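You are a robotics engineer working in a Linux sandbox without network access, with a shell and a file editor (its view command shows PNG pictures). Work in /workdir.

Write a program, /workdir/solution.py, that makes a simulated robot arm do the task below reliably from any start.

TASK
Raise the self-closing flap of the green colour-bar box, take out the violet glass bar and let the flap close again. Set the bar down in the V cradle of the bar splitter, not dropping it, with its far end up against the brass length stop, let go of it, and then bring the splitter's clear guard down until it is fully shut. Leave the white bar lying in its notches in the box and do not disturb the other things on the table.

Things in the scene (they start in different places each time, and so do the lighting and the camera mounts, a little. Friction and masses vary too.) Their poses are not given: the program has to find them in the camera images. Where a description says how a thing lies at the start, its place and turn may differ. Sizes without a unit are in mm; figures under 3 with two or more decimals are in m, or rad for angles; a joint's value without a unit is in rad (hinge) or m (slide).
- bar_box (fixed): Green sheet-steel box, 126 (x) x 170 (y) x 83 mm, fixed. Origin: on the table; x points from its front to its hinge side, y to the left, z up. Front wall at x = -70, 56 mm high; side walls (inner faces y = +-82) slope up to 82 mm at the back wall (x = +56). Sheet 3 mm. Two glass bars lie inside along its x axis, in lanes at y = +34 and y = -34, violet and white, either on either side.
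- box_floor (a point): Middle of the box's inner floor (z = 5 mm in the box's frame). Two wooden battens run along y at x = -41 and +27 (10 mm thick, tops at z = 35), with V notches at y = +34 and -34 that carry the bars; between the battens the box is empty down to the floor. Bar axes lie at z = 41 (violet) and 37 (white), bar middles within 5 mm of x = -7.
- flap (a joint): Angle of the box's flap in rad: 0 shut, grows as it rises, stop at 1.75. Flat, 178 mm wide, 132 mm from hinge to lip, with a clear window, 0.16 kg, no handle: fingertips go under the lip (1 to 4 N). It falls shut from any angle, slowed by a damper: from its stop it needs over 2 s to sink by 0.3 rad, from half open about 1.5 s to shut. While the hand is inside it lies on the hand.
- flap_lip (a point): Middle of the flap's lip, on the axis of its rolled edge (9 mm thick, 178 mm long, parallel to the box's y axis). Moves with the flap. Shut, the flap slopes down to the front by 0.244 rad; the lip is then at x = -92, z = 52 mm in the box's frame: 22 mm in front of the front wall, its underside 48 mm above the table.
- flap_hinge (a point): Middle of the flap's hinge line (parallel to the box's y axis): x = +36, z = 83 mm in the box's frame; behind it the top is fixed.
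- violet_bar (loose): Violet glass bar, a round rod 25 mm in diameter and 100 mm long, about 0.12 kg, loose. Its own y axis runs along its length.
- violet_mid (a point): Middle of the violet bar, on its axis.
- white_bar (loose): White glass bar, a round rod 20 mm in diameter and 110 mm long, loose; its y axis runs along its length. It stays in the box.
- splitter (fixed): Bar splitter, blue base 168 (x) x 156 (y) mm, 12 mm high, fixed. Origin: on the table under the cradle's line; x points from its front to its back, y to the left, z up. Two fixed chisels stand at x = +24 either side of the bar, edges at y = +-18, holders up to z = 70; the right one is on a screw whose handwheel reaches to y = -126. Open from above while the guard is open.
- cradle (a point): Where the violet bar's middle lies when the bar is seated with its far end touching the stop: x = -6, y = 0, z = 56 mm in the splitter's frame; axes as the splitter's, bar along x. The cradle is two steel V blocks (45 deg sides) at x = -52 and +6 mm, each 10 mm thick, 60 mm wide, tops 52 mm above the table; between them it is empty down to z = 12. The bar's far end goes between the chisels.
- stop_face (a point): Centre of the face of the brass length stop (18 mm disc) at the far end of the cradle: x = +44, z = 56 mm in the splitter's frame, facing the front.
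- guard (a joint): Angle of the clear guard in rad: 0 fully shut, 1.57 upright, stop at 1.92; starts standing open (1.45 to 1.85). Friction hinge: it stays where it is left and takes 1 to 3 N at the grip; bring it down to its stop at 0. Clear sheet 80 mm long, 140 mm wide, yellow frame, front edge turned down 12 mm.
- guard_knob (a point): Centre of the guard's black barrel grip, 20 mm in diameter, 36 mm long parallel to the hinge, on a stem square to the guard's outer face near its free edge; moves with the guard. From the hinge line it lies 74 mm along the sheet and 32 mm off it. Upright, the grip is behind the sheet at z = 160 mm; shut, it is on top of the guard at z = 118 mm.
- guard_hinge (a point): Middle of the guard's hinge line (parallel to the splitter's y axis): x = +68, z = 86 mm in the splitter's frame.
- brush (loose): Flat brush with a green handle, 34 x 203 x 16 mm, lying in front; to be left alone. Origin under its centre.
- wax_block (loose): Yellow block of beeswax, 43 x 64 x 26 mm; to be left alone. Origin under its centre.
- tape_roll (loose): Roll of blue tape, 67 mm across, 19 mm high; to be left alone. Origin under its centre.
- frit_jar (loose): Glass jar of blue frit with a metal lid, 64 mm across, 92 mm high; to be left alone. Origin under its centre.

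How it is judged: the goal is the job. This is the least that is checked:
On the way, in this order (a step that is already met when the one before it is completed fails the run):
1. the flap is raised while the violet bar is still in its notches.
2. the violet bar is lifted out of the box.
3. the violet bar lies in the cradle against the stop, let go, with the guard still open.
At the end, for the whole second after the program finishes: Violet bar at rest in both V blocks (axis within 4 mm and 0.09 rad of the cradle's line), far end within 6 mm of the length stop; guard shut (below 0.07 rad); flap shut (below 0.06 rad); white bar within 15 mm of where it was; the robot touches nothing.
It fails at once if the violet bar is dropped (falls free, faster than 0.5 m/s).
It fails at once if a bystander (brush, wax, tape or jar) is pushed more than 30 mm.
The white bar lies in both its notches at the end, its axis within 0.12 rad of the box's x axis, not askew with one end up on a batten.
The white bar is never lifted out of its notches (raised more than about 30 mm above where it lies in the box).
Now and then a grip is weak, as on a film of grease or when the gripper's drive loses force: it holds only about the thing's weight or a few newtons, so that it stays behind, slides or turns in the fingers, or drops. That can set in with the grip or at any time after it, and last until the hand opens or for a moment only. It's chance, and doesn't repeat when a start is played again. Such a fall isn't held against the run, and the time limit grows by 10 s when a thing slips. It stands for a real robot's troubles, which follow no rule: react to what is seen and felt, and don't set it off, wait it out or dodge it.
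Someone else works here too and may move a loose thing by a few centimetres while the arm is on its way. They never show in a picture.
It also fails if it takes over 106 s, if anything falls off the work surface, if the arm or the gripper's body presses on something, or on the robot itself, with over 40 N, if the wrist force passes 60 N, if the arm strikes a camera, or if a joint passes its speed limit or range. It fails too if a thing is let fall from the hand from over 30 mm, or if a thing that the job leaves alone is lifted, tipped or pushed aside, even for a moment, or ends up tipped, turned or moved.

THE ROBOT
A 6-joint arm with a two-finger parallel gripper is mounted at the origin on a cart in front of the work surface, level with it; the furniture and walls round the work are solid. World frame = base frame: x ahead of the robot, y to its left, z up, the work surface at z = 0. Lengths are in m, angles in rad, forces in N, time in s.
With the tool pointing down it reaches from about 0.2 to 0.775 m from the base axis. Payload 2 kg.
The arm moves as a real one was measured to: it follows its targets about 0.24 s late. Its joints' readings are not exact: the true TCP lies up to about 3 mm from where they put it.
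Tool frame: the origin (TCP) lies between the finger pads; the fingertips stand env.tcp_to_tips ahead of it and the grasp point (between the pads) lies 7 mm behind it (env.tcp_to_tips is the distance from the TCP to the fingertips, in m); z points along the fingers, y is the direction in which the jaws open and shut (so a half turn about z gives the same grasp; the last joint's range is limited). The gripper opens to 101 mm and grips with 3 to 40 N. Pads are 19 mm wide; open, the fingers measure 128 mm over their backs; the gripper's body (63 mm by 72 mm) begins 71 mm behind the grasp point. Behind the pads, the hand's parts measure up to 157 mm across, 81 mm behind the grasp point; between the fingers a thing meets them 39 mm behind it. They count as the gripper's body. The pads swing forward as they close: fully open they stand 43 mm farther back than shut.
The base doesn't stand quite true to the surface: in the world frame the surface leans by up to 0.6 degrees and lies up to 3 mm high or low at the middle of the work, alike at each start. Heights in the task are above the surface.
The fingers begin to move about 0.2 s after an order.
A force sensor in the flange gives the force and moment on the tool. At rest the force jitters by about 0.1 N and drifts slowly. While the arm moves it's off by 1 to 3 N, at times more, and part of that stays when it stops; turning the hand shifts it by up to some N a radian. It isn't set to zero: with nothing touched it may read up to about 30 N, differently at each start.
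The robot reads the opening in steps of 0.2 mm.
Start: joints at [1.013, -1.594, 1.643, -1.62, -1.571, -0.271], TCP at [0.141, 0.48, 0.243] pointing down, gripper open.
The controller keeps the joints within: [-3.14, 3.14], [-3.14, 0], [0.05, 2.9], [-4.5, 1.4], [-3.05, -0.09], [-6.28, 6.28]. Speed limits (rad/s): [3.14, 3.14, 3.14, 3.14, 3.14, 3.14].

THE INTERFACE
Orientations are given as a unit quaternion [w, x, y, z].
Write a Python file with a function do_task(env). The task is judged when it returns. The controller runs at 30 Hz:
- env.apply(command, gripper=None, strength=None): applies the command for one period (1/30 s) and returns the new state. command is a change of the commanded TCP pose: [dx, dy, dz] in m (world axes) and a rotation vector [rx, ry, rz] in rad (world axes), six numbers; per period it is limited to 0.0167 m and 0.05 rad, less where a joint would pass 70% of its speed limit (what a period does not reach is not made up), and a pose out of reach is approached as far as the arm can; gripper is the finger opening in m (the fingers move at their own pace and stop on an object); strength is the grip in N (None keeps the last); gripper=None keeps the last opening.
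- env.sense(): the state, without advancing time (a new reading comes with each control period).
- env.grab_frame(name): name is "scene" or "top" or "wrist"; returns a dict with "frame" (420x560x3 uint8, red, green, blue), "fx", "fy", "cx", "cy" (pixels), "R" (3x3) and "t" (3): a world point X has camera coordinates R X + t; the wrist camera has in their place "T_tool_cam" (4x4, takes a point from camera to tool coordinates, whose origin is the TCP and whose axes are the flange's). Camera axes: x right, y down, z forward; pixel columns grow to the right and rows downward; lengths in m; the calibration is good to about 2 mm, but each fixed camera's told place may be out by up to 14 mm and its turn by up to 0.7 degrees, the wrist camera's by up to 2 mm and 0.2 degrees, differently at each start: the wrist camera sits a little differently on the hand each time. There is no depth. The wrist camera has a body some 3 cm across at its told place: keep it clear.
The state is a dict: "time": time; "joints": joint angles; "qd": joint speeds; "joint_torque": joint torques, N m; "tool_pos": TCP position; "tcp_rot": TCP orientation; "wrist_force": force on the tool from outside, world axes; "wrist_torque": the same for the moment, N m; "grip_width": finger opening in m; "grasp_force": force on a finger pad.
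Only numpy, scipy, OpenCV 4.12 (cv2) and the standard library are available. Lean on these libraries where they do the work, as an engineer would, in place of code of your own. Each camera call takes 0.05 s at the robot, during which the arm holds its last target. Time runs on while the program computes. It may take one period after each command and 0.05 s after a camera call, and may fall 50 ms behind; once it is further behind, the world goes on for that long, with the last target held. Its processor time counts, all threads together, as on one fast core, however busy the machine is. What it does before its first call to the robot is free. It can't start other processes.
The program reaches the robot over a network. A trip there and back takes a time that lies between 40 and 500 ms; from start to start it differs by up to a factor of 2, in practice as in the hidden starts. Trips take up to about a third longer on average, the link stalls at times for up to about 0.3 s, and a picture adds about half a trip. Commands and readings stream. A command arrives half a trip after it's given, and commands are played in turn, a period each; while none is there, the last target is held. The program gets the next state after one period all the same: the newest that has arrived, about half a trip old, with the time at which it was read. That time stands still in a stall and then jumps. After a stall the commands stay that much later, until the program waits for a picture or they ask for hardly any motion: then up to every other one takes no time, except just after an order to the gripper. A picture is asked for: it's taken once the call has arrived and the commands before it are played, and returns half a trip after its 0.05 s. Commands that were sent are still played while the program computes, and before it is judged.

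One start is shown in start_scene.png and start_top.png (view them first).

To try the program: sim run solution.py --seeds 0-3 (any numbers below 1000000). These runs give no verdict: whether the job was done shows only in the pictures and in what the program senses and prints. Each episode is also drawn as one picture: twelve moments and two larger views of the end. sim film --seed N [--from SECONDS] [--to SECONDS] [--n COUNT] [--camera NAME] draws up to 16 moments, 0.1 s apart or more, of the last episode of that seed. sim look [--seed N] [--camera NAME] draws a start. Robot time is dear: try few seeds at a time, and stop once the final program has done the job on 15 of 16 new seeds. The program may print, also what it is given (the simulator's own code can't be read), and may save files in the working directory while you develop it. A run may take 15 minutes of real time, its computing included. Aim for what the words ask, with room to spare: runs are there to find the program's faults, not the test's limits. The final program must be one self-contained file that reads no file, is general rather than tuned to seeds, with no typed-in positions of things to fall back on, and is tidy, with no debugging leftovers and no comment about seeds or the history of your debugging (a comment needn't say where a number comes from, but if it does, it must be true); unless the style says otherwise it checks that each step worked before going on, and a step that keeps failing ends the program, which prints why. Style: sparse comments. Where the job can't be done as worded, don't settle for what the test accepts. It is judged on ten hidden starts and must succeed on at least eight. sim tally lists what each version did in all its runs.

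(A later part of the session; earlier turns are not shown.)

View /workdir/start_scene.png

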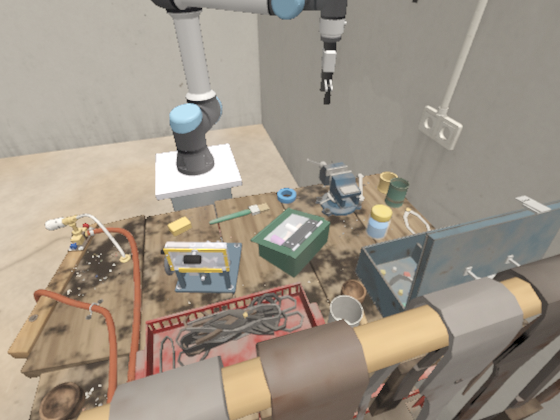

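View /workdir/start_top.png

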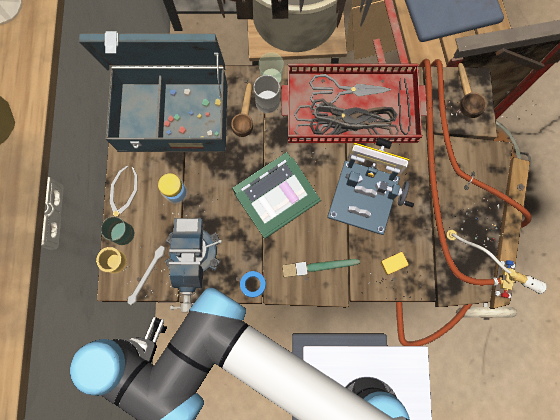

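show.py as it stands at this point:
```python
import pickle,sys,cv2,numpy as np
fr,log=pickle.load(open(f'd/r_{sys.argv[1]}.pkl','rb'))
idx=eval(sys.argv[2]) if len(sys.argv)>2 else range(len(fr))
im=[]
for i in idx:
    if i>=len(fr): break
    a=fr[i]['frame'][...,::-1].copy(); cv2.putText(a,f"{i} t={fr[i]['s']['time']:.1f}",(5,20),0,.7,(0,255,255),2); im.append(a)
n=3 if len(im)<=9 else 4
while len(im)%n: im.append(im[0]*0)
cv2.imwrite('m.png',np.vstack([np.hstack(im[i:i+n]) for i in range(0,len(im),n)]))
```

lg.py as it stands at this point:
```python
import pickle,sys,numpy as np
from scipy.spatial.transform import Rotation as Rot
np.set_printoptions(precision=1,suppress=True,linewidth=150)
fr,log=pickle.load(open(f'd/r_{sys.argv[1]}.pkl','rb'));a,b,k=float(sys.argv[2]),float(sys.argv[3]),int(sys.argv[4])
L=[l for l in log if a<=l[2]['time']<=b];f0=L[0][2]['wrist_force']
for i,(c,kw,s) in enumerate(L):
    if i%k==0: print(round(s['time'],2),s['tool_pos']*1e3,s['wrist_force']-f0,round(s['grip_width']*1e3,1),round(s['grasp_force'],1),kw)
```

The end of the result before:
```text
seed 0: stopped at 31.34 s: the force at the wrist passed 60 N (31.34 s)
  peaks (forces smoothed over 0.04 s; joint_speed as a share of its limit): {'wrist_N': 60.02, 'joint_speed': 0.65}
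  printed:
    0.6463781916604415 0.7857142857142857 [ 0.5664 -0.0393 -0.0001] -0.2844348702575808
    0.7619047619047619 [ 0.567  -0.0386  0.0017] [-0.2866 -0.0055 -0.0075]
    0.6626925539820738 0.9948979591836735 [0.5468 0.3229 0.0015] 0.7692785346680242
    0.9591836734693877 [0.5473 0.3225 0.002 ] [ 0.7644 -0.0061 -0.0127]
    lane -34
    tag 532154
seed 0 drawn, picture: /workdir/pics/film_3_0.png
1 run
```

```bash
cd /workdir; python3 show.py 532154 "range(5,20)"; python3 lg.py 532154 14 32 4
```

View /workdir/m.png

View /workdir/pics/film_3_0.png

```text
14.02 [505.8 235.4  26.7] [0. 0. 0.] 40.0 0.0 {}
14.16 [506.  235.6  27. ] [-0.   0.2 -0.2] 40.0 0.0 {}
14.28 [506.7 236.4  28.3] [ 0.  -0.2 -0.5] 40.0 0.0 {}
14.43 [506.8 236.4  31.3] [-14.4 -13.1  -6.8] 40.0 8.5 {}
14.55 [506.2 235.9  35.9] [-19.6 -17.9  -7.7] 40.2 11.3 {}
14.68 [505.5 235.3  41.6] [-21.4 -19.2  -6.7] 40.2 11.7 {}
14.81 [505.4 235.2  46.7] [-6.9 -6.7 -2.3] 40.2 4.4 {}
14.96 [505.4 235.3  50.2] [-4.  -4.3 -2.2] 40.0 2.6 {}
15.07 [505.1 235.   54.4] [-3.3 -3.6 -2.4] 40.0 2.2 {}
15.22 [505.  234.9  65.7] [-5.4 -4.  -3.1] 40.0 2.9 {}
15.35 [506.2 235.8  81.1] [-4.4 -3.5 -3. ] 40.0 2.3 {}
15.48 [508.6 238.   98.2] [-4.8 -2.2 -0.7] 40.0 1.9 {}
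15.62 [512.5 241.9 115.4] [ 0.3 -1.  -1.4] 40.0 1.1 {}
15.76 [518.5 247.8 132.9] [ 1.1 -1.  -2.7] 40.0 1.0 {}
15.89 [525.8 255.1 148.1] [ 0.4 -1.6 -2.7] 40.0 1.0 {}
16.02 [534.  263.3 160.8] [-1.  -2.5 -2. ] 40.0 1.0 {}
16.16 [544.7 273.9 173.2] [-0.4 -2.3 -1.6] 40.0 1.0 {}
16.29 [555.7 284.7 182.3] [-0.4 -3.1 -1.7] 40.0 1.1 {}
16.4 [563.2 292.4 187.5] [-1.9 -2.2 -0.5] 40.0 0.8 {}
16.54 [568.7 298.2 191. ] [-1.  -0.9 -0.2] 40.0 0.4 {}
16.68 [570.7 300.4 192.3] [-1.3 -0.6  0. ] 40.0 0.2 {}
16.81 [571.3 301.  192.3] [-0.8 -0.3  0.7] 40.0 0.1 {}
16.95 [570.  299.6 187.4] [-0.2 -1.   1. ] 40.0 0.0 {}
17.08 [566.1 295.6 174.2] [-0.1 -1.1  2.4] 40.0 0.0 {}
17.23 [560.3 289.4 154.7] [ 0.  -0.9  0.2] 40.0 0.0 {}
17.35 [555.9 284.7 135.6] [-0.8 -0.9  0.1] 40.0 0.0 {}
17.48 [554.6 282.9 113.7] [ 0.3  0.  -0.4] 40.0 0.0 {}
17.62 [555.2 283.1  89.7] [-0.2  0.7 -0.4] 40.0 0.0 {}
17.75 [556.8 284.3  68.8] [-0.8 -0.6  0.2] 40.0 0.0 {}
17.89 [558.6 286.   50.8] [0.2 0.9 0.1] 40.0 0.0 {}
18.02 [559.4 287.   42.9] [-1.1 -0.2  0.1] 40.0 0.0 {}
18.48 [560.  287.6  38. ] [-0.5 -0.9  0.6] 40.0 0.0 {'gripper': 0.01}
18.62 [560.  287.6  38. ] [-0.5 -0.7  0.5] 40.0 0.0 {'gripper': 0.01}
18.74 [560.  287.6  37.9] [-0.5 -0.8  0.8] 40.0 0.0 {'gripper': 0.01}
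18.89 [560.  287.6  37.9] [-0.3 -0.6  0.8] 36.0 0.0 {'gripper': 0.01}
19.02 [560.5 287.2  38.3] [-0.1 -4.8  3.3] 23.7 26.0 {'gripper': 0.01}
19.15 [560.5 287.2  38.3] [ 0.3 -4.3  3.3] 23.7 26.0 {'gripper': 0.01}
19.28 [560.5 287.2  38.3] [-0.2 -4.3  3.4] 23.7 26.0 {'gripper': 0.01}
19.43 [560.5 287.2  38.3] [ 0.1 -4.2  3.4] 23.7 26.0 {'gripper': 0.01}
19.89 [560.5 287.2  38.3] [-0.1 -4.4  3.4] 23.7 26.0 {}
20.02 [560.5 287.2  38.3] [-0.2 -4.4  3.4] 23.7 26.0 {}
20.15 [560.5 287.2  38.3] [ 1.5 -4.   1.8] 23.7 26.2 {}
20.29 [560.1 287.3  39.1] [-0.4 -1.4 -1.5] 23.7 26.5 {}
20.43 [559.6 287.4  42.1] [-1.  -1.  -2.2] 23.7 26.5 {}
20.57 [559.5 287.1  46.7] [-1.1 -1.1 -2.1] 23.7 26.6 {}
20.7 [559.2 286.7  51.4] [-0.8 -1.2 -2.5] 23.7 26.6 {}
20.83 [558.8 286.3  56.3] [-1.6 -1.6 -0.7] 23.7 26.6 {}
20.96 [558.3 286.   60.4] [-0.9 -1.6 -0.6] 23.7 26.6 {}
21.43 [557.2 285.4  64.8] [-1.  -0.9 -0.3] 23.7 26.6 {}
21.56 [557.2 285.4  64.9] [-1.2 -0.9 -0.3] 23.7 26.6 {}
21.7 [557.1 285.4  65. ] [-1.2 -1.  -0.5] 23.7 26.6 {}
21.82 [555.7 284.1  65.4] [ 0.4 -0.2 -0.5] 23.7 26.6 {}
21.96 [548.5 277.   68.1] [ 0.3  1.1 -0.2] 23.7 26.6 {}
22.09 [533.1 261.8  74. ] [-0.3 -1.1  0.6] 23.7 26.6 {}
22.23 [512.9 241.8  81.1] [-0.3 -0.9  0.4] 23.7 26.6 {}
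22.37 [489.1 218.6  88.8] [-1.   1.1 -0.4] 23.7 26.6 {}
22.49 [469.3 199.7  94.7] [-2.4 -1.4  0.2] 23.7 26.6 {}
22.63 [454.9 186.7  98.4] [-2.2 -1.9  0.3] 23.7 26.6 {}
22.76 [449.2 181.9  99.6] [-1.3 -0.8  0.6] 23.7 26.6 {}
23.23 [445.7 179.1 100.1] [-0.9 -0.5  0.1] 23.7 26.6 {}
23.36 [445.6 179.1 100.1] [-0.6 -0.8  0.2] 23.7 26.6 {}
23.49 [445.6 179.1 100.2] [-0.5 -0.4  0.2] 23.7 26.6 {}
23.62 [445.7 179.2 101. ] [-0.3 -0.5 -0.3] 23.7 26.6 {}
23.74 [445.9 179.5 104.5] [-0.5  0.1 -0.2] 23.7 26.6 {}
23.89 [446.7 174.2 110.7] [-0.8 -0.1 -0.7] 23.7 26.6 {}
24.02 [448.7 158.4 113.8] [-1.9  1.3 -1.5] 23.7 26.6 {}
24.06 [449.2 153.9 114.2] [-1.8  0.8 -2. ] 23.7 26.6 {}
24.06 [449.2 153.9 114.2] [-1.8  0.8 -2. ] 23.7 26.6 {}
24.43 [455.   97.8 115.1] [-2.1  0.1 -0.2] 23.7 26.6 {}
24.56 [456.   87.1 115.3] [-1.8  1.7  0.6] 23.7 26.6 {}
24.69 [457.8  69.4 115.1] [-2.7  2.6 -1. ] 23.7 26.6 {}
24.83 [460.3  45.4 114.8] [-1.7  3.  -1.8] 23.7 26.6 {}
24.97 [463.2  21.  114.6] [-4.1  3.1 -0.6] 23.7 26.6 {}
25.09 [475.    1.5 113.2] [-2.5  3.4 -1.4] 23.7 26.6 {}
25.23 [500.  -13.6 108.6] [-0.5  0.9 -0.2] 23.7 26.6 {}
25.36 [524.3 -23.8 102.6] [-2.2  2.4 -0.2] 23.7 26.6 {}
25.84 [545.5 -31.5  96.1] [-2.2  3.  -0.3] 23.7 26.6 {}
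25.98 [545.9 -31.6  96. ] [-2.1  3.1 -0.2] 23.7 26.6 {}
26.1 [546.  -31.6  95.9] [-2.2  3.  -0.1] 23.7 26.6 {}
26.24 [546.1 -31.7  95.3] [-2.4  2.9 -0.1] 23.7 26.6 {}
26.38 [546.1 -31.7  92.2] [-1.6  2.1 -0.1] 23.7 26.6 {}
26.52 [546.1 -31.8  86.1] [-2.   3.6 -0.4] 23.7 26.6 {}
26.65 [546.2 -31.8  79.1] [-1.8  3.4 -0.3] 23.7 26.6 {}
26.77 [546.2 -31.9  72.2] [-2.3  2.6 -0.8] 23.7 26.6 {}
26.91 [546.3 -32.   64.8] [-2.1  3.7 -1. ] 23.7 26.6 {}
26.92 [546.2 -32.   64.3] [-1.9  3.4 -0.9] 23.7 26.6 {}
27.18 [546.2 -32.   55.8] [-1.9  2.9 -0.4] 23.7 26.6 {}
27.3 [546.3 -32.2  54.8] [-3.   2.   2.3] 23.7 26.9 {}
27.77 [546.4 -32.4  54.5] [-4.5  1.7  5.1] 23.7 27.2 {'strength': 10}
27.91 [546.4 -32.4  54.5] [-3.4  1.4  3.7] 24.4 11.9 {'strength': 10}
28.02 [546.4 -32.4  54.5] [-3.4  1.6  3.7] 24.4 11.9 {'strength': 10}
28.17 [546.4 -32.4  54.5] [-3.4  1.7  4. ] 24.4 11.9 {}
28.3 [546.4 -32.4  54.5] [-3.5  1.7  3.8] 24.4 11.9 {}
28.42 [546.4 -32.4  54.5] [-3.8  1.8  4. ] 24.4 11.9 {}
28.42 [546.4 -32.4  54.5] [-3.8  1.8  4. ] 24.4 11.9 {}
28.69 [546.6 -32.5  54.4] [-5.   1.2  3.9] 24.4 12.0 {}
28.82 [546.7 -32.6  54.3] [-5.6  1.2  3.7] 24.4 12.0 {}
28.97 [547.  -32.7  54.3] [-5.2  0.9  3.6] 24.4 12.0 {}
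29.1 [547.9 -33.   54.2] [-5.5  0.6  3.3] 24.4 11.9 {}
29.23 [549.  -33.3  54.2] [-5.7  0.1  2.6] 24.4 11.9 {}
29.37 [550.2 -33.7  54.2] [-5.7  0.2  3.2] 24.4 11.9 {}
29.5 [551.4 -34.1  54.2] [-5.9  0.9  3. ] 24.4 11.9 {}
29.63 [552.6 -34.4  54.2] [-16.3   2.5   8. ] 24.4 12.9 {}
29.77 [553.4 -34.7  53.8] [-20.1   3.    9. ] 24.4 13.2 {}
29.9 [554.5 -35.1  53.6] [-19.5   2.9   6.7] 24.4 13.2 {}
30.04 [555.7 -35.4  53.4] [-26.1   3.5  10.4] 24.4 16.2 {}
30.15 [556.3 -35.6  53.2] [-35.5   5.9  16. ] 24.4 21.0 {}
30.74 [556.9 -35.8  52.9] [-51.2   9.3  24.9] 24.7 28.1 {}
30.87 [556.9 -35.8  52.9] [-51.    9.2  25. ] 24.7 28.3 {}
31.0 [556.9 -35.7  52.9] [-51.2   9.1  25. ] 24.7 28.3 {}
31.13 [556.9 -35.8  52.9] [-52.1   9.3  25.8] 24.7 28.5 {}
```

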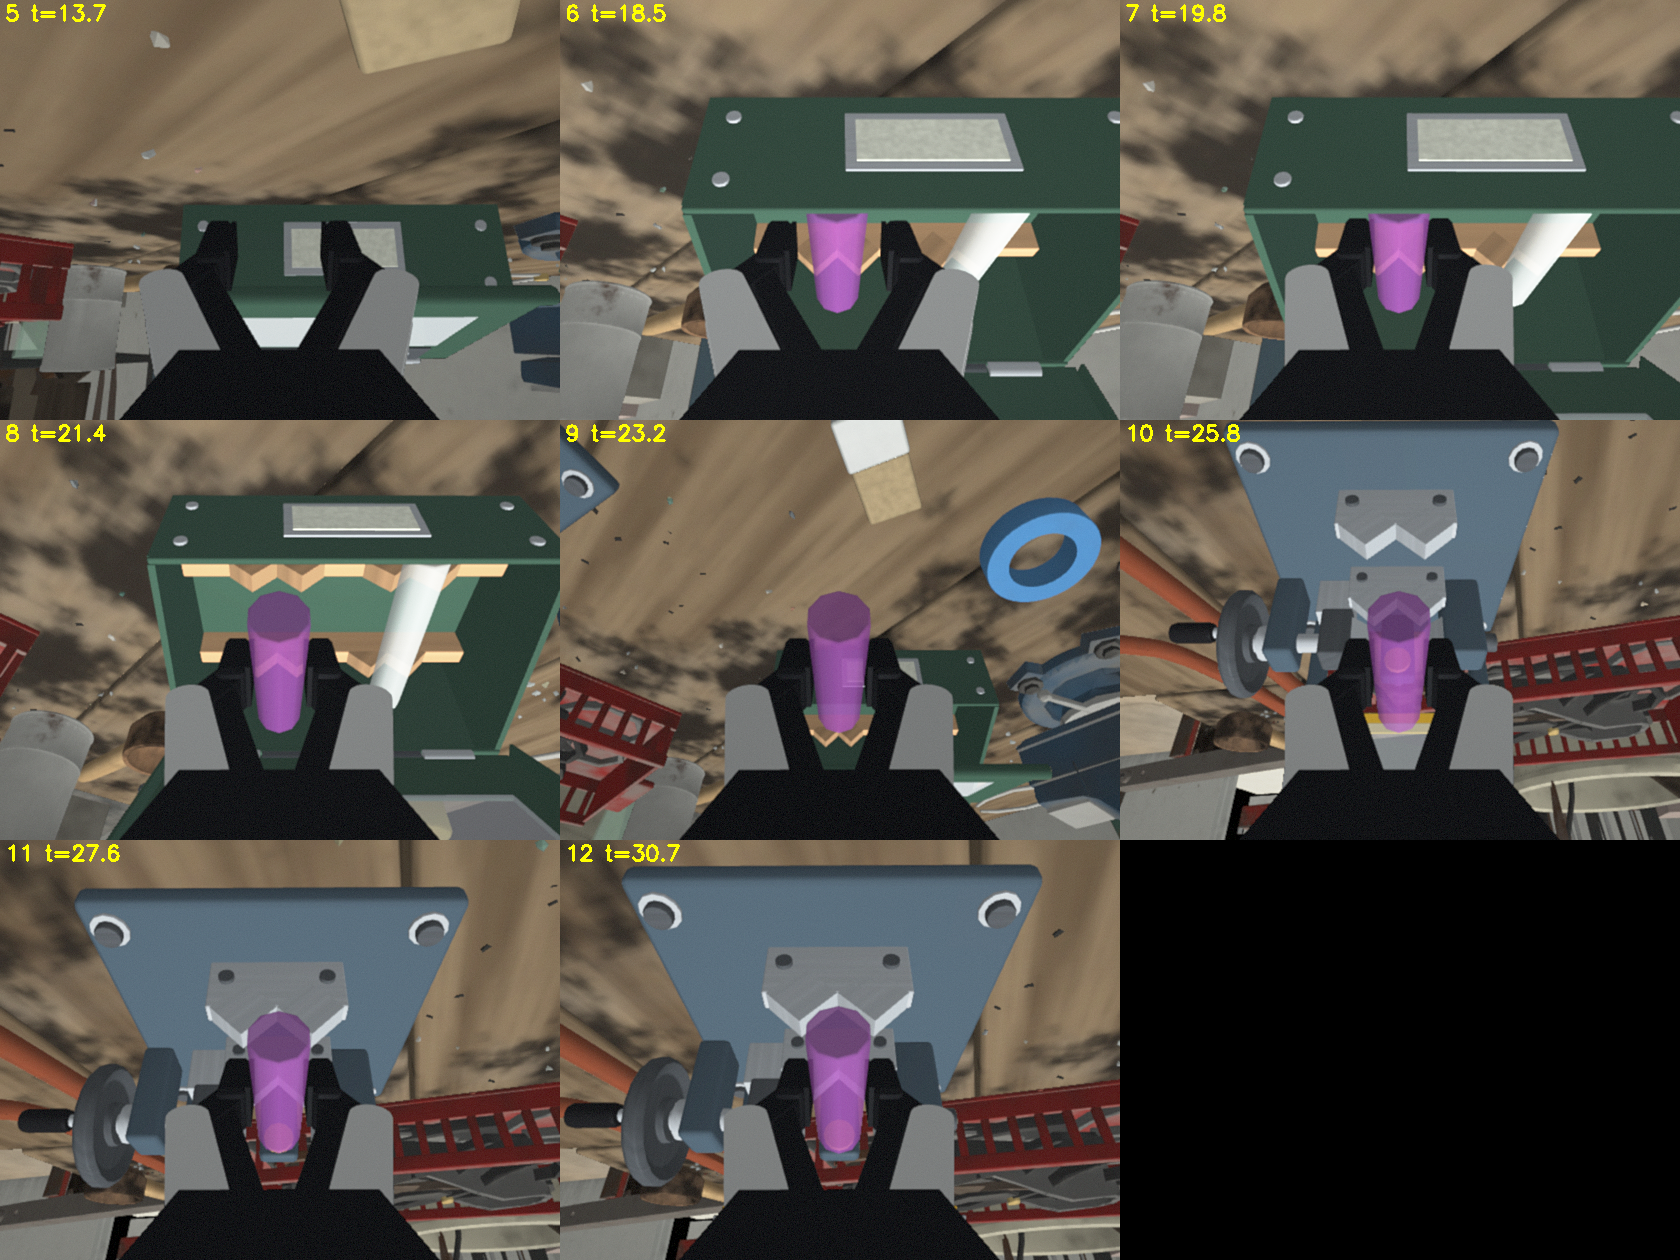

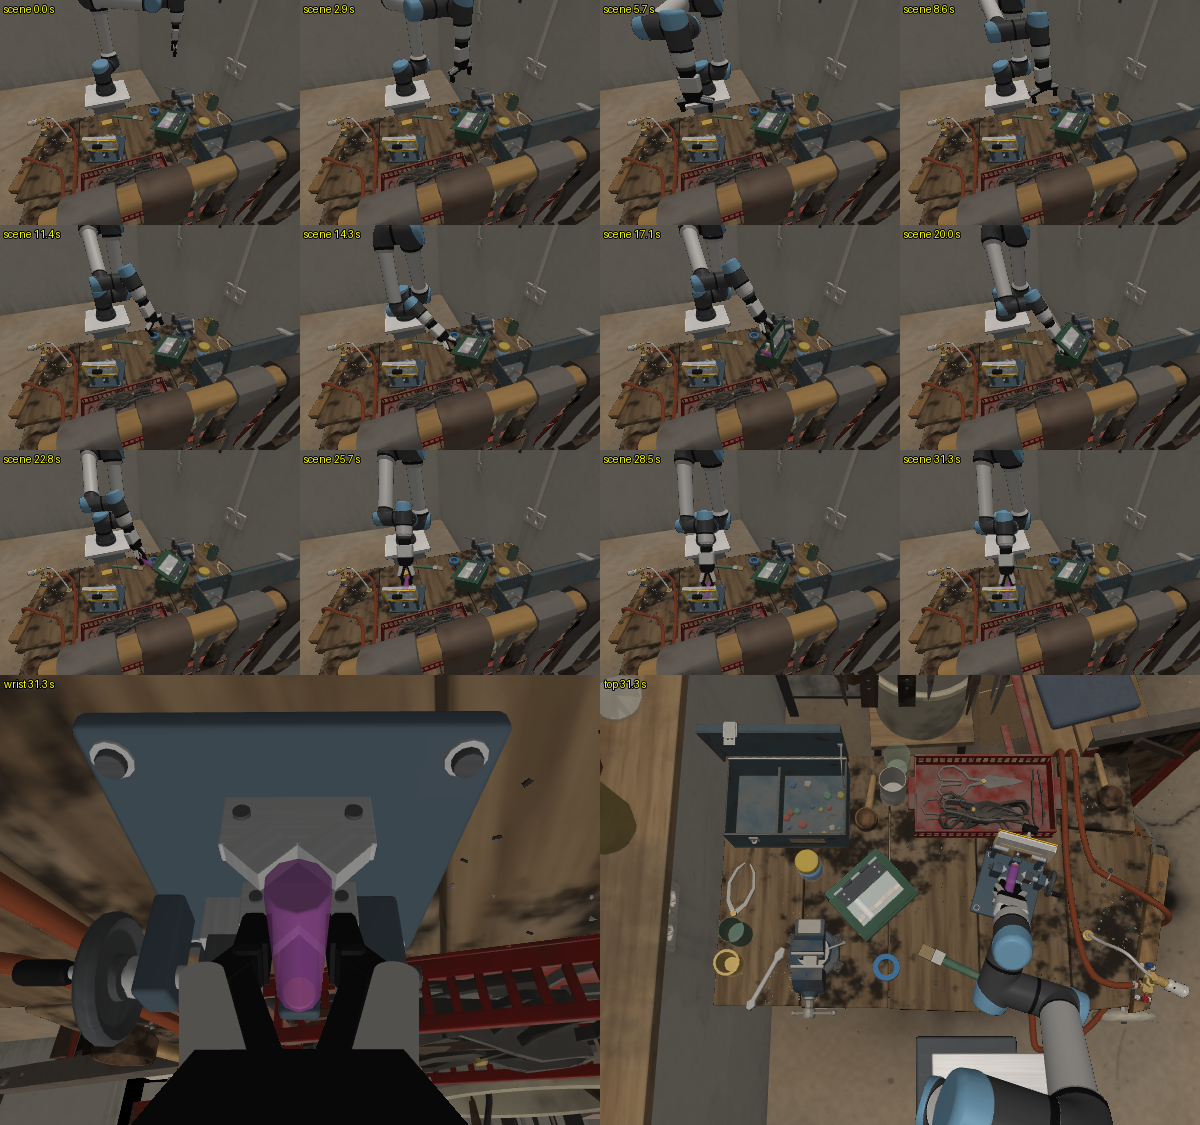

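```bash
cd /workdir; cat > vis2.py <<'E'


BAR_R, BAR_HALF = 0.0122, 0.05
_turn = np.linspace(0, 2 * np.pi, 20, endpoint=False)
BAR_RIMS = np.array([(x, BAR_R * np.cos(a), BAR_R * np.sin(a)) for x in (-BAR_HALF, BAR_HALF) for a in _turn])


def bar_pose(x):
    return Pose(x[:3], Rot.from_euler("ZY", x[3:]))


def bar_outline(view):
    r, g, b = cv2.split(cv2.GaussianBlur(view.rgb, (0, 0), 0.6))
    violet = np.minimum(r - g, b - g)
    seed = cv2.morphologyEx((violet > 0.06 * (r + g + b) / 3 + 4).astype(np.uint8), cv2.MORPH_OPEN, np.ones((5, 5), np.uint8))
    count, labels, stats, _ = cv2.connectedComponentsWithStats(seed)
    if count < 2 or stats[1:, 4].max() < 250:
        return None
    blob = labels == 1 + stats[1:, 4].argmax()
    near = cv2.dilate(blob.astype(np.uint8), np.ones((5, 5), np.uint8)) > 0
    mask = near & (violet > 0.45 * np.percentile(violet[blob], 30))
    outline = max(cv2.findContours(mask.astype(np.uint8), cv2.RETR_EXTERNAL, cv2.CHAIN_APPROX_NONE)[0], key=len)[:, 0]
    return outline[::max(1, len(outline) // 120)].astype(float)


def fit_bar(views, frame, starts, spread):
    seen = [(v, o) for v in views for o in [bar_outline(v)] if o is not None]
    if not seen:
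        return None, 0.0

    def outside(x):
        rims, out = (frame * bar_pose(x))(BAR_RIMS), []
        for view, outline in seen:
            hull = cv2.convexHull(view.project(rims).astype(np.float32), returnPoints=False)[:, 0]
            hull = view.project(rims)[hull]
            normal = unit(np.roll(hull, -1, 0) - hull)[:, ::-1] * [1, -1]
            out.append((outline @ normal.T - (hull * normal).sum(1)).max(1) + 0.5)
        return np.concatenate(out)

    def misfit(x, start, soft):
        d = outside(x)
        return np.r_[np.where(d > 0, d / (1 + d * d / 9) ** 0.25, soft * np.arctan(d / soft)), (x - start) / spread]

    def solve(x, start, soft):
        return least_squares(misfit, x, args=(start, soft), x_scale=[1, 1, 1, 20, 20], max_nfev=12)

    fits = [solve(solve(s, s, 6).x, s, 1) for s in np.array(starts, float)]
    x = min(fits, key=lambda f: f.cost).x
    d = outside(x)
    return bar_pose(x), (np.abs(d) < 2).mean() - 2 * (d > 3).mean()
E
cat vis.py vis2.py > v.py; cat > t2.py <<'E'
from v import *
import pickle,time
np.set_printoptions(precision=1,suppress=True)
fr,log=pickle.load(open('d/r_532154.pkl','rb'));V=[View(f,f['s']) for f in fr]
sp=Pose([0.567,-0.0386,0.0017],Rot.from_euler('ZYX',[-0.2866,-0.0055,-0.0075]));box=Pose([0.5473,0.3225,0.002],Rot.from_euler('ZYX',[0.7644,-0.0061,-0.0127]))
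def rep(tag,r,t): print(tag,r[0].p*1e3,r[0].rot.as_euler('ZYX',degrees=True),round(r[1],2),round(time.time()-t,3))
for i in ([3],[4],[3,4],[6],[7],[8]):
    t=time.time();rep(i,fit_bar([V[k] for k in i],box,[[-.007,-.034,.041,0,0]],[.01,.003,.003,.05,.05]),t)
G=Pose([0,0,-.007],Rot.from_euler('y',np.radians(145)).inv())
for i in range(6,13):
    t=time.time();r=fit_bar([V[i]],V[i].tool*G,[[.012,0,0,0,0]],[.03,.002,.01,.01,1]);rep(i,r,t)
    if i>9: b=sp.inv()*V[i].tool*G*r[0];print('   in sp',b.p*1e3,b.rot.as_euler('ZYX',degrees=True), (sp.inv()*V[i].tool*G).p*1e3)
    if i>9: p,q=fit_fixture([V[i]],SPLITTER,sp,False);print('   sp',q,(sp.inv()*p).p*1e3)
# yellow line of the guard
for i in 1,2:
    y=V[i].colour('yellow');cv2.imwrite(f'd/y{i}.png',np.hstack([V[i].rgb[...,::-1],np.dstack([y*255]*3),np.dstack([V[i].colour('dark')*255]*3)]))
cv2.imwrite('m.png',np.vstack([cv2.imread(f'd/y{i}.png') for i in (1,2)]))
E
python3 t2.py
```

View /workdir/m.png

```text
[3] [ -3.7 -34.8  32.2] [ 0.2 -0.8  0. ] 0.88 0.026
[4] [-13.5 -34.5  38.9] [ 0.3 -1.9  0. ] 0.74 0.024
[3, 4] [ -4.3 -34.6  38. ] [-0.3 -0.2  0. ] 0.81 0.034
[6] [-10.4 -33.3  40.8] [-0.3 -0.2  0. ] 0.8 0.017
[7] [ -9.8 -33.1  41.7] [-0.3  0.7  0. ] 0.79 0.019
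[8] [-11.5 -32.4  67.8] [-0.1 13.3  0. ] 0.99 0.021
6 [ 8.1  1.2 -0.6] [-0.3 -0.4  0. ] 0.8 0.017
7 [8.9 2.  0.2] [-0.2  0.6 -0. ] 0.79 0.018
8 [8.3 2.  1.5] [-0.1  1.6  0. ] 0.96 0.018
9 [9.2 2.1 0.8] [-0.1  1.4  0. ] 0.99 0.02
10 [7.8 2.1 1.4] [ 0.   1.9 -0. ] 0.96 0.023
   in sp [-18.7   2.2 101.8] [0.  2.1 0. ] [-26.6   0.1 100.4]
   sp 0.5952380952380952 [-1.8 -0.4  1.7]
11 [8.2 2.  1.5] [-0.   1.4  0. ] 0.97 0.017
   in sp [-17.    1.8  60.2] [-0.1  1.5 -0. ] [-25.2  -0.3  58.7]
   sp 0.5416666666666666 [ 1.7  0.8 -0.8]
12 [4.2 2.  2.7] [ 0.2  1.  -0. ] 0.98 0.019
   in sp [-10.    1.5  59.7] [ 0.2  1.4 -0.1] [-14.2  -0.5  57.1]
   sp 0.6011904761904762 [ 2.2  1.2 -0.3]
[ WARN:0@0.630] global loadsave.cpp:1063 imwrite_ Unsupported depth image for selected encoder is fallbacked to CV_8U.
```

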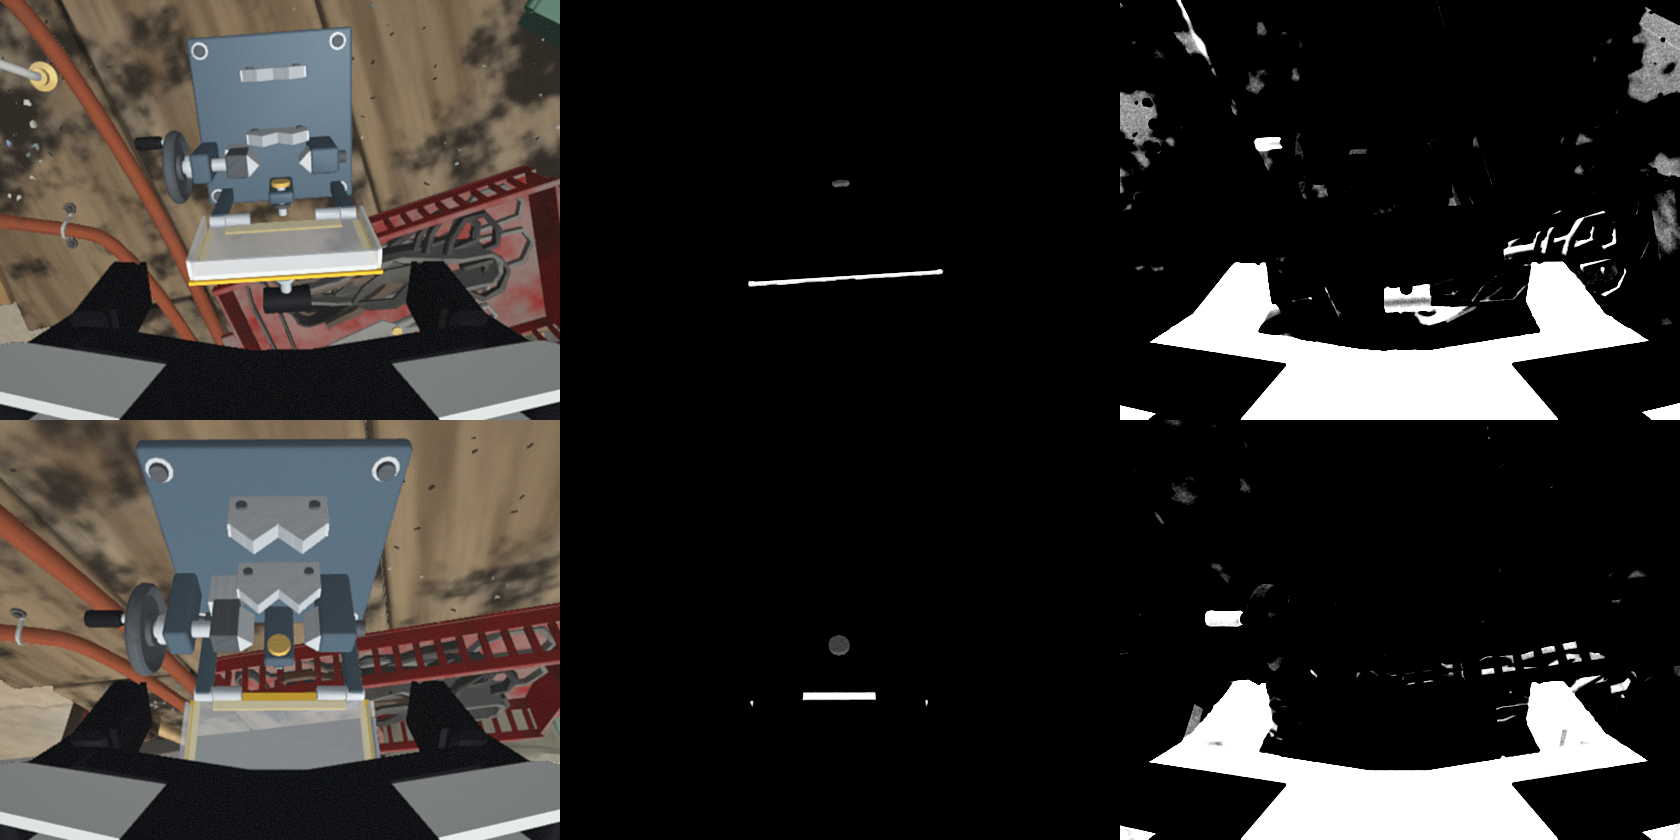

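```bash
cd /workdir; cat > vis2.py <<'E'


BAR_R, BAR_HALF = 0.0125, 0.05
BAR_RIMS = np.array([(x, BAR_R * np.cos(a), BAR_R * np.sin(a))
                     for x in (-BAR_HALF, BAR_HALF) for a in np.arange(NS) * 2 * np.pi / NS])


def bar_pose(x):
    return Pose(x[:3], Rot.from_euler("ZY", x[3:5]))


def bar_outline(view):
    r, g, b = cv2.split(cv2.GaussianBlur(view.rgb, (0, 0), 0.6))
    violet = np.minimum(r - g, b - g)
    seed = cv2.morphologyEx((violet > 0.02 * (r + g + b) + 4).astype(np.uint8), cv2.MORPH_OPEN, np.ones((5, 5), np.uint8))
    count, labels, stats, _ = cv2.connectedComponentsWithStats(seed)
    if count < 2 or stats[1:, 4].max() < 250:
        return None
    blob = (labels == 1 + stats[1:, 4].argmax()).astype(np.uint8)
    rim = max(cv2.findContours(blob, cv2.RETR_EXTERNAL, cv2.CHAIN_APPROX_NONE)[0], key=len)[:, 0].astype(float)
    normal = unit(np.roll(rim, -3, 0) - np.roll(rim, 3, 0) + 1e-6)[:, ::-1] * [-1, 1]
    s = np.arange(-3.5, 3.01, 0.25)
    across = sample((r + b) / 2 - g, rim[:, None] + normal[:, None] * s[:, None])
    fall = np.maximum(across[:, :-1] - across[:, 1:], 0) ** 2 + 1e-6
    edge = rim + normal * ((fall @ (s[1:] - 0.125)) / fall.sum(1))[:, None]
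    return edge[::max(1, len(edge) // 120)]


def fit_bar(views, frame, starts, spread):
    seen = [(v, o) for v in views for o in [bar_outline(v)] if o is not None]
    if not seen:
        return None, 0.0

    def outside(x):
        rims, out = (frame * bar_pose(x))(MODEL(x[5])), []
        for view, outline in seen:
            uv = view.project(rims)
            hull = uv[cv2.convexHull(uv.astype(np.float32), returnPoints=False)[:, 0]]
            normal = unit(np.roll(hull, -1, 0) - hull)[:, ::-1] * [1, -1]
            out.append((outline @ normal.T - (hull * normal).sum(1)).max(1))
        return np.concatenate(out)

    def misfit(x, start, soft):
        d = outside(x)
        return np.r_[np.where(d > 0, d / (1 + d * d / 9) ** 0.25, soft * np.arctan(d / soft)), (x - start) / spread]

    def solve(x, start, soft):
        return least_squares(misfit, x, args=(start, soft), x_scale=[1, 1, 1, 20, 20, 20], max_nfev=12)

    fits = [solve(solve(s, s, 6).x, s, 1) for s in np.array(starts, float)]
    x = min(fits, key=lambda f: f.cost).x
    d = outside(x)
    return bar_pose(x), (np.abs(d) < 2).mean() - 2 * (d > 3).mean(), x[5], np.median(np.abs(d))
E
cat > t2.py <<'E'
import sys
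mode=sys.argv[1];NS=10 if mode=='dec' else 24
exec(open('vis.py').read()+open('vis2.py').read())
MODEL=(lambda a:Rot.from_euler('x',a).apply(BAR_RIMS)) if mode=='dec' else (lambda a:BAR_RIMS*[1,.978+a,.978+a])
sg={'dec':1,'free':.01,'fix':1e-5}[mode]
rolls=[0,.3] if mode=='dec' else [0]
import pickle,time
np.set_printoptions(precision=1,suppress=True)
fr,log=pickle.load(open('d/r_532154.pkl','rb'));V=[View(f,f['s']) for f in fr]
sp=Pose([0.567,-0.0386,0.0017],Rot.from_euler('ZYX',[-0.2866,-0.0055,-0.0075]));box=Pose([0.5473,0.3225,0.002],Rot.from_euler('ZYX',[0.7644,-0.0061,-0.0127]))
def rep(tag,r,t): print(tag,r[0].p*1e3,r[0].rot.as_euler('ZYX',degrees=True),np.round(r[1:],3).tolist(),round(time.time()-t,3))
for i in ([3],[3,4],[6]):
    t=time.time();rep(i,fit_bar([V[k] for k in i],box,[[-.007,-.034,.041,0,0,a] for a in rolls],[.01,.003,.003,.05,.05,sg]),t)
    t=time.time();rep(i,fit_bar([V[k] for k in i],box,[[-.007,-.034,.041,0,0,a] for a in rolls],[.01,.003,.0001,.01,.001,sg]),t)
G=Pose([0,0,-.007],Rot.from_euler('y',np.radians(145)).inv())
for i in range(7,13):
    t=time.time();r=fit_bar([V[i]],V[i].tool*G,[[.012,0,0,0,0,a] for a in rolls],[.03,.002,.01,.01,1,sg]);rep(i,r,t)
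    if i>10: b=sp.inv()*V[i].tool*G*r[0];print('   in sp',b.p*1e3)
E
for m in fix free dec; do echo $m; python3 t2.py $m; done
cat > t3.py <<'E'
exec(open('tri.py').read().split("S={")[0])
sp_p=np.array([0.567,-0.0386,0.0017]);R=Rot.from_euler('ZYX',[-0.2866,-0.0055,-0.0075])
for a,b in(((195,1473),(757,751)),((765,1463),(960,751))):
    p=R.inv().apply(tri(P(3,*a),ray(fr[4],b[0]-560,b[1]-420))-sp_p)*1e3;print(p,np.hypot(p[0]-68,p[2]-86),np.degrees(np.arctan2(p[2]-86,68-p[0])))
o,d=P(3,480,1534);o=R.inv().apply(o-sp_p)*1e3;d=R.inv().apply(d)
for t in np.arange(280,330,4):p=o+t*d;print(p,np.hypot(p[0]-68,p[2]-86),np.degrees(np.arctan2(p[2]-86,68-p[0]))-23.4)
E
python3 t3.py
```

```text
fix
[3] [ -4.2 -34.6  35.2] [ 0.4 -2.9  0. ] [0.88, -0.0, 0.125] 0.023
[3] [ -4.5 -34.   41. ] [ 0.1 -0.   0. ] [0.88, -0.0, 0.425] 0.013
[3, 4] [ -4.3 -34.5  38.3] [-0.2 -0.4  0. ] [0.804, -0.0, 0.26] 0.032
[3, 4] [ -4.5 -34.1  41. ] [-0.2 -0.   0. ] [0.802, -0.0, 0.364] 0.019
[6] [-11.7 -33.3  41.3] [-0.3 -0.2  0. ] [0.788, 0.0, 0.12] 0.016
[6] [-10.5 -33.3  41. ] [-0.3 -0.  -0. ] [0.788, 0.0, 0.187] 0.011
7 [7.  2.  0.4] [-0.2  0.3 -0. ] [0.788, 0.0, 0.203] 0.016
8 [10.6  2.  -0.2] [-0.1  0.9  0. ] [1.0, 0.0, 0.257] 0.014
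9 [10.7  2.  -0.2] [-0.1  1.   0. ] [1.0, 0.0, 0.239] 0.015
10 [10.7  2.  -0.3] [-0.1  1.1  0. ] [1.0, 0.0, 0.255] 0.014
11 [10.9  2.  -0.3] [-0.  1.  0.] [1.0, 0.0, 0.243] 0.014
   in sp [-14.3   1.7  58.4]
12 [6.5 1.9 1.2] [0.2 0.5 0. ] [1.0, 0.0, 0.264] 0.014
   in sp [-7.7  1.4 58.2]
free
[3] [ -4.4 -34.3  37.8] [ 0.3 -2.4  0. ] [0.88, -0.012, 0.084] 0.024
[3] [ -4.6 -34.   41. ] [ 0.1 -0.   0. ] [0.88, -0.021, 0.121] 0.013
[3, 4] [ -4.7 -34.1  41.3] [ 0.1 -1.7  0. ] [0.802, -0.017, 0.172] 0.032
[3, 4] [ -4.6 -34.1  41. ] [-0.1 -0.   0. ] [0.804, -0.017, 0.182] 0.02
[6] [-11.5 -33.3  41.2] [-0.3 -0.2  0. ] [0.788, 0.001, 0.119] 0.019
[6] [-10.5 -33.3  41. ] [-0.3 -0.  -0. ] [0.788, 0.003, 0.134] 0.014
7 [7.  2.  0.4] [-0.2  0.3 -0. ] [0.788, 0.0, 0.203] 0.017
8 [11.5  2.  -0.6] [-0.1  0.8  0. ] [1.0, 0.006, 0.243] 0.016
9 [11.4  2.  -0.6] [-0.1  0.9  0. ] [1.0, 0.005, 0.231] 0.016
10 [11.4  2.  -0.7] [-0.1  1.   0. ] [1.0, 0.005, 0.259] 0.015
11 [11.3  2.  -0.5] [-0.   0.9  0. ] [1.0, 0.003, 0.239] 0.015
   in sp [-13.9   1.7  58.2]
12 [7.  1.9 0.8] [ 0.2  0.5 -0. ] [1.0, 0.004, 0.264] 0.015
   in sp [-7.2  1.4 57.8]
dec
[3] [ -4.3 -34.4  37.5] [ 0.3 -1.9  0. ] [0.88, 0.18, 0.075] 0.041
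[3] [ -4.6 -34.1  41. ] [ 0.1 -0.   0. ] [0.88, 0.179, 0.249] 0.028
[3, 4] [ -4.4 -34.3  39.2] [ 0. -1.  0.] [0.804, 0.218, 0.146] 0.051
[3, 4] [ -4.5 -34.   41. ] [-0.1 -0.   0. ] [0.802, 0.207, 0.215] 0.043
[6] [ -8.4 -33.3  40.1] [-0.3 -0.3  0. ] [0.788, 0.312, 0.077] 0.031
[6] [-10. -33.  41.] [-0.3 -0.   0. ] [0.788, 0.429, 0.147] 0.027
7 [10.7  1.9 -0.8] [-0.2  0.2  0. ] [0.788, 0.311, 0.126] 0.033
8 [12.2  2.  -1.1] [-0.1  0.4  0. ] [1.0, 0.307, 0.131] 0.029
9 [12.2  2.  -1.1] [-0.1  0.5  0. ] [1.0, 0.309, 0.153] 0.026
10 [12.4  2.  -1.2] [-0.1  0.5 -0. ] [1.0, 0.305, 0.169] 0.028
11 [12.5  2.  -1.2] [-0.   0.4  0. ] [1.0, 0.306, 0.171] 0.029
   in sp [-12.7   1.7  57.4]
12 [8.  1.9 0.2] [ 0.2 -0.   0. ] [1.0, 0.321, 0.174] 0.03
   in sp [-6.2  1.4 57.2]
[ 82.  -69.7 166.4] 81.63299475685452 99.90230531542987
[ 80.   70.6 169.1] 83.92218745853917 98.19982854674961
[ 91.3   0.1 180.6] 97.47007585895676 80.44596760532664
[ 93.5   0.2 177.3] 94.81309564280446 82.22720146648896
[ 95.8   0.3 174. ] 92.25297642445224 84.10920311334513
[ 98.    0.3 170.6] 89.79800303652443 86.09635296120146
[100.2   0.4 167.3] 87.45703045440611 88.19252099506983
[102.4   0.5 164. ] 85.23945177461161 90.40084488317683
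[104.6   0.6 160.7] 83.15513957746639 92.72347375954243
[106.8   0.7 157.3] 81.21435509709876 95.16128323082606
[109.    0.8 154. ] 79.42762017022508 97.71357255548676
[111.3   0.9 150.7] 77.80554835197545 100.37776141774975
[113.5   1.  147.3] 76.35863408401035 103.14911062156617
[115.7   1.1 144. ] 75.09700247265631 106.02049720188833
[117.9   1.2 140.7] 74.03012696165433 108.98227826012712
```

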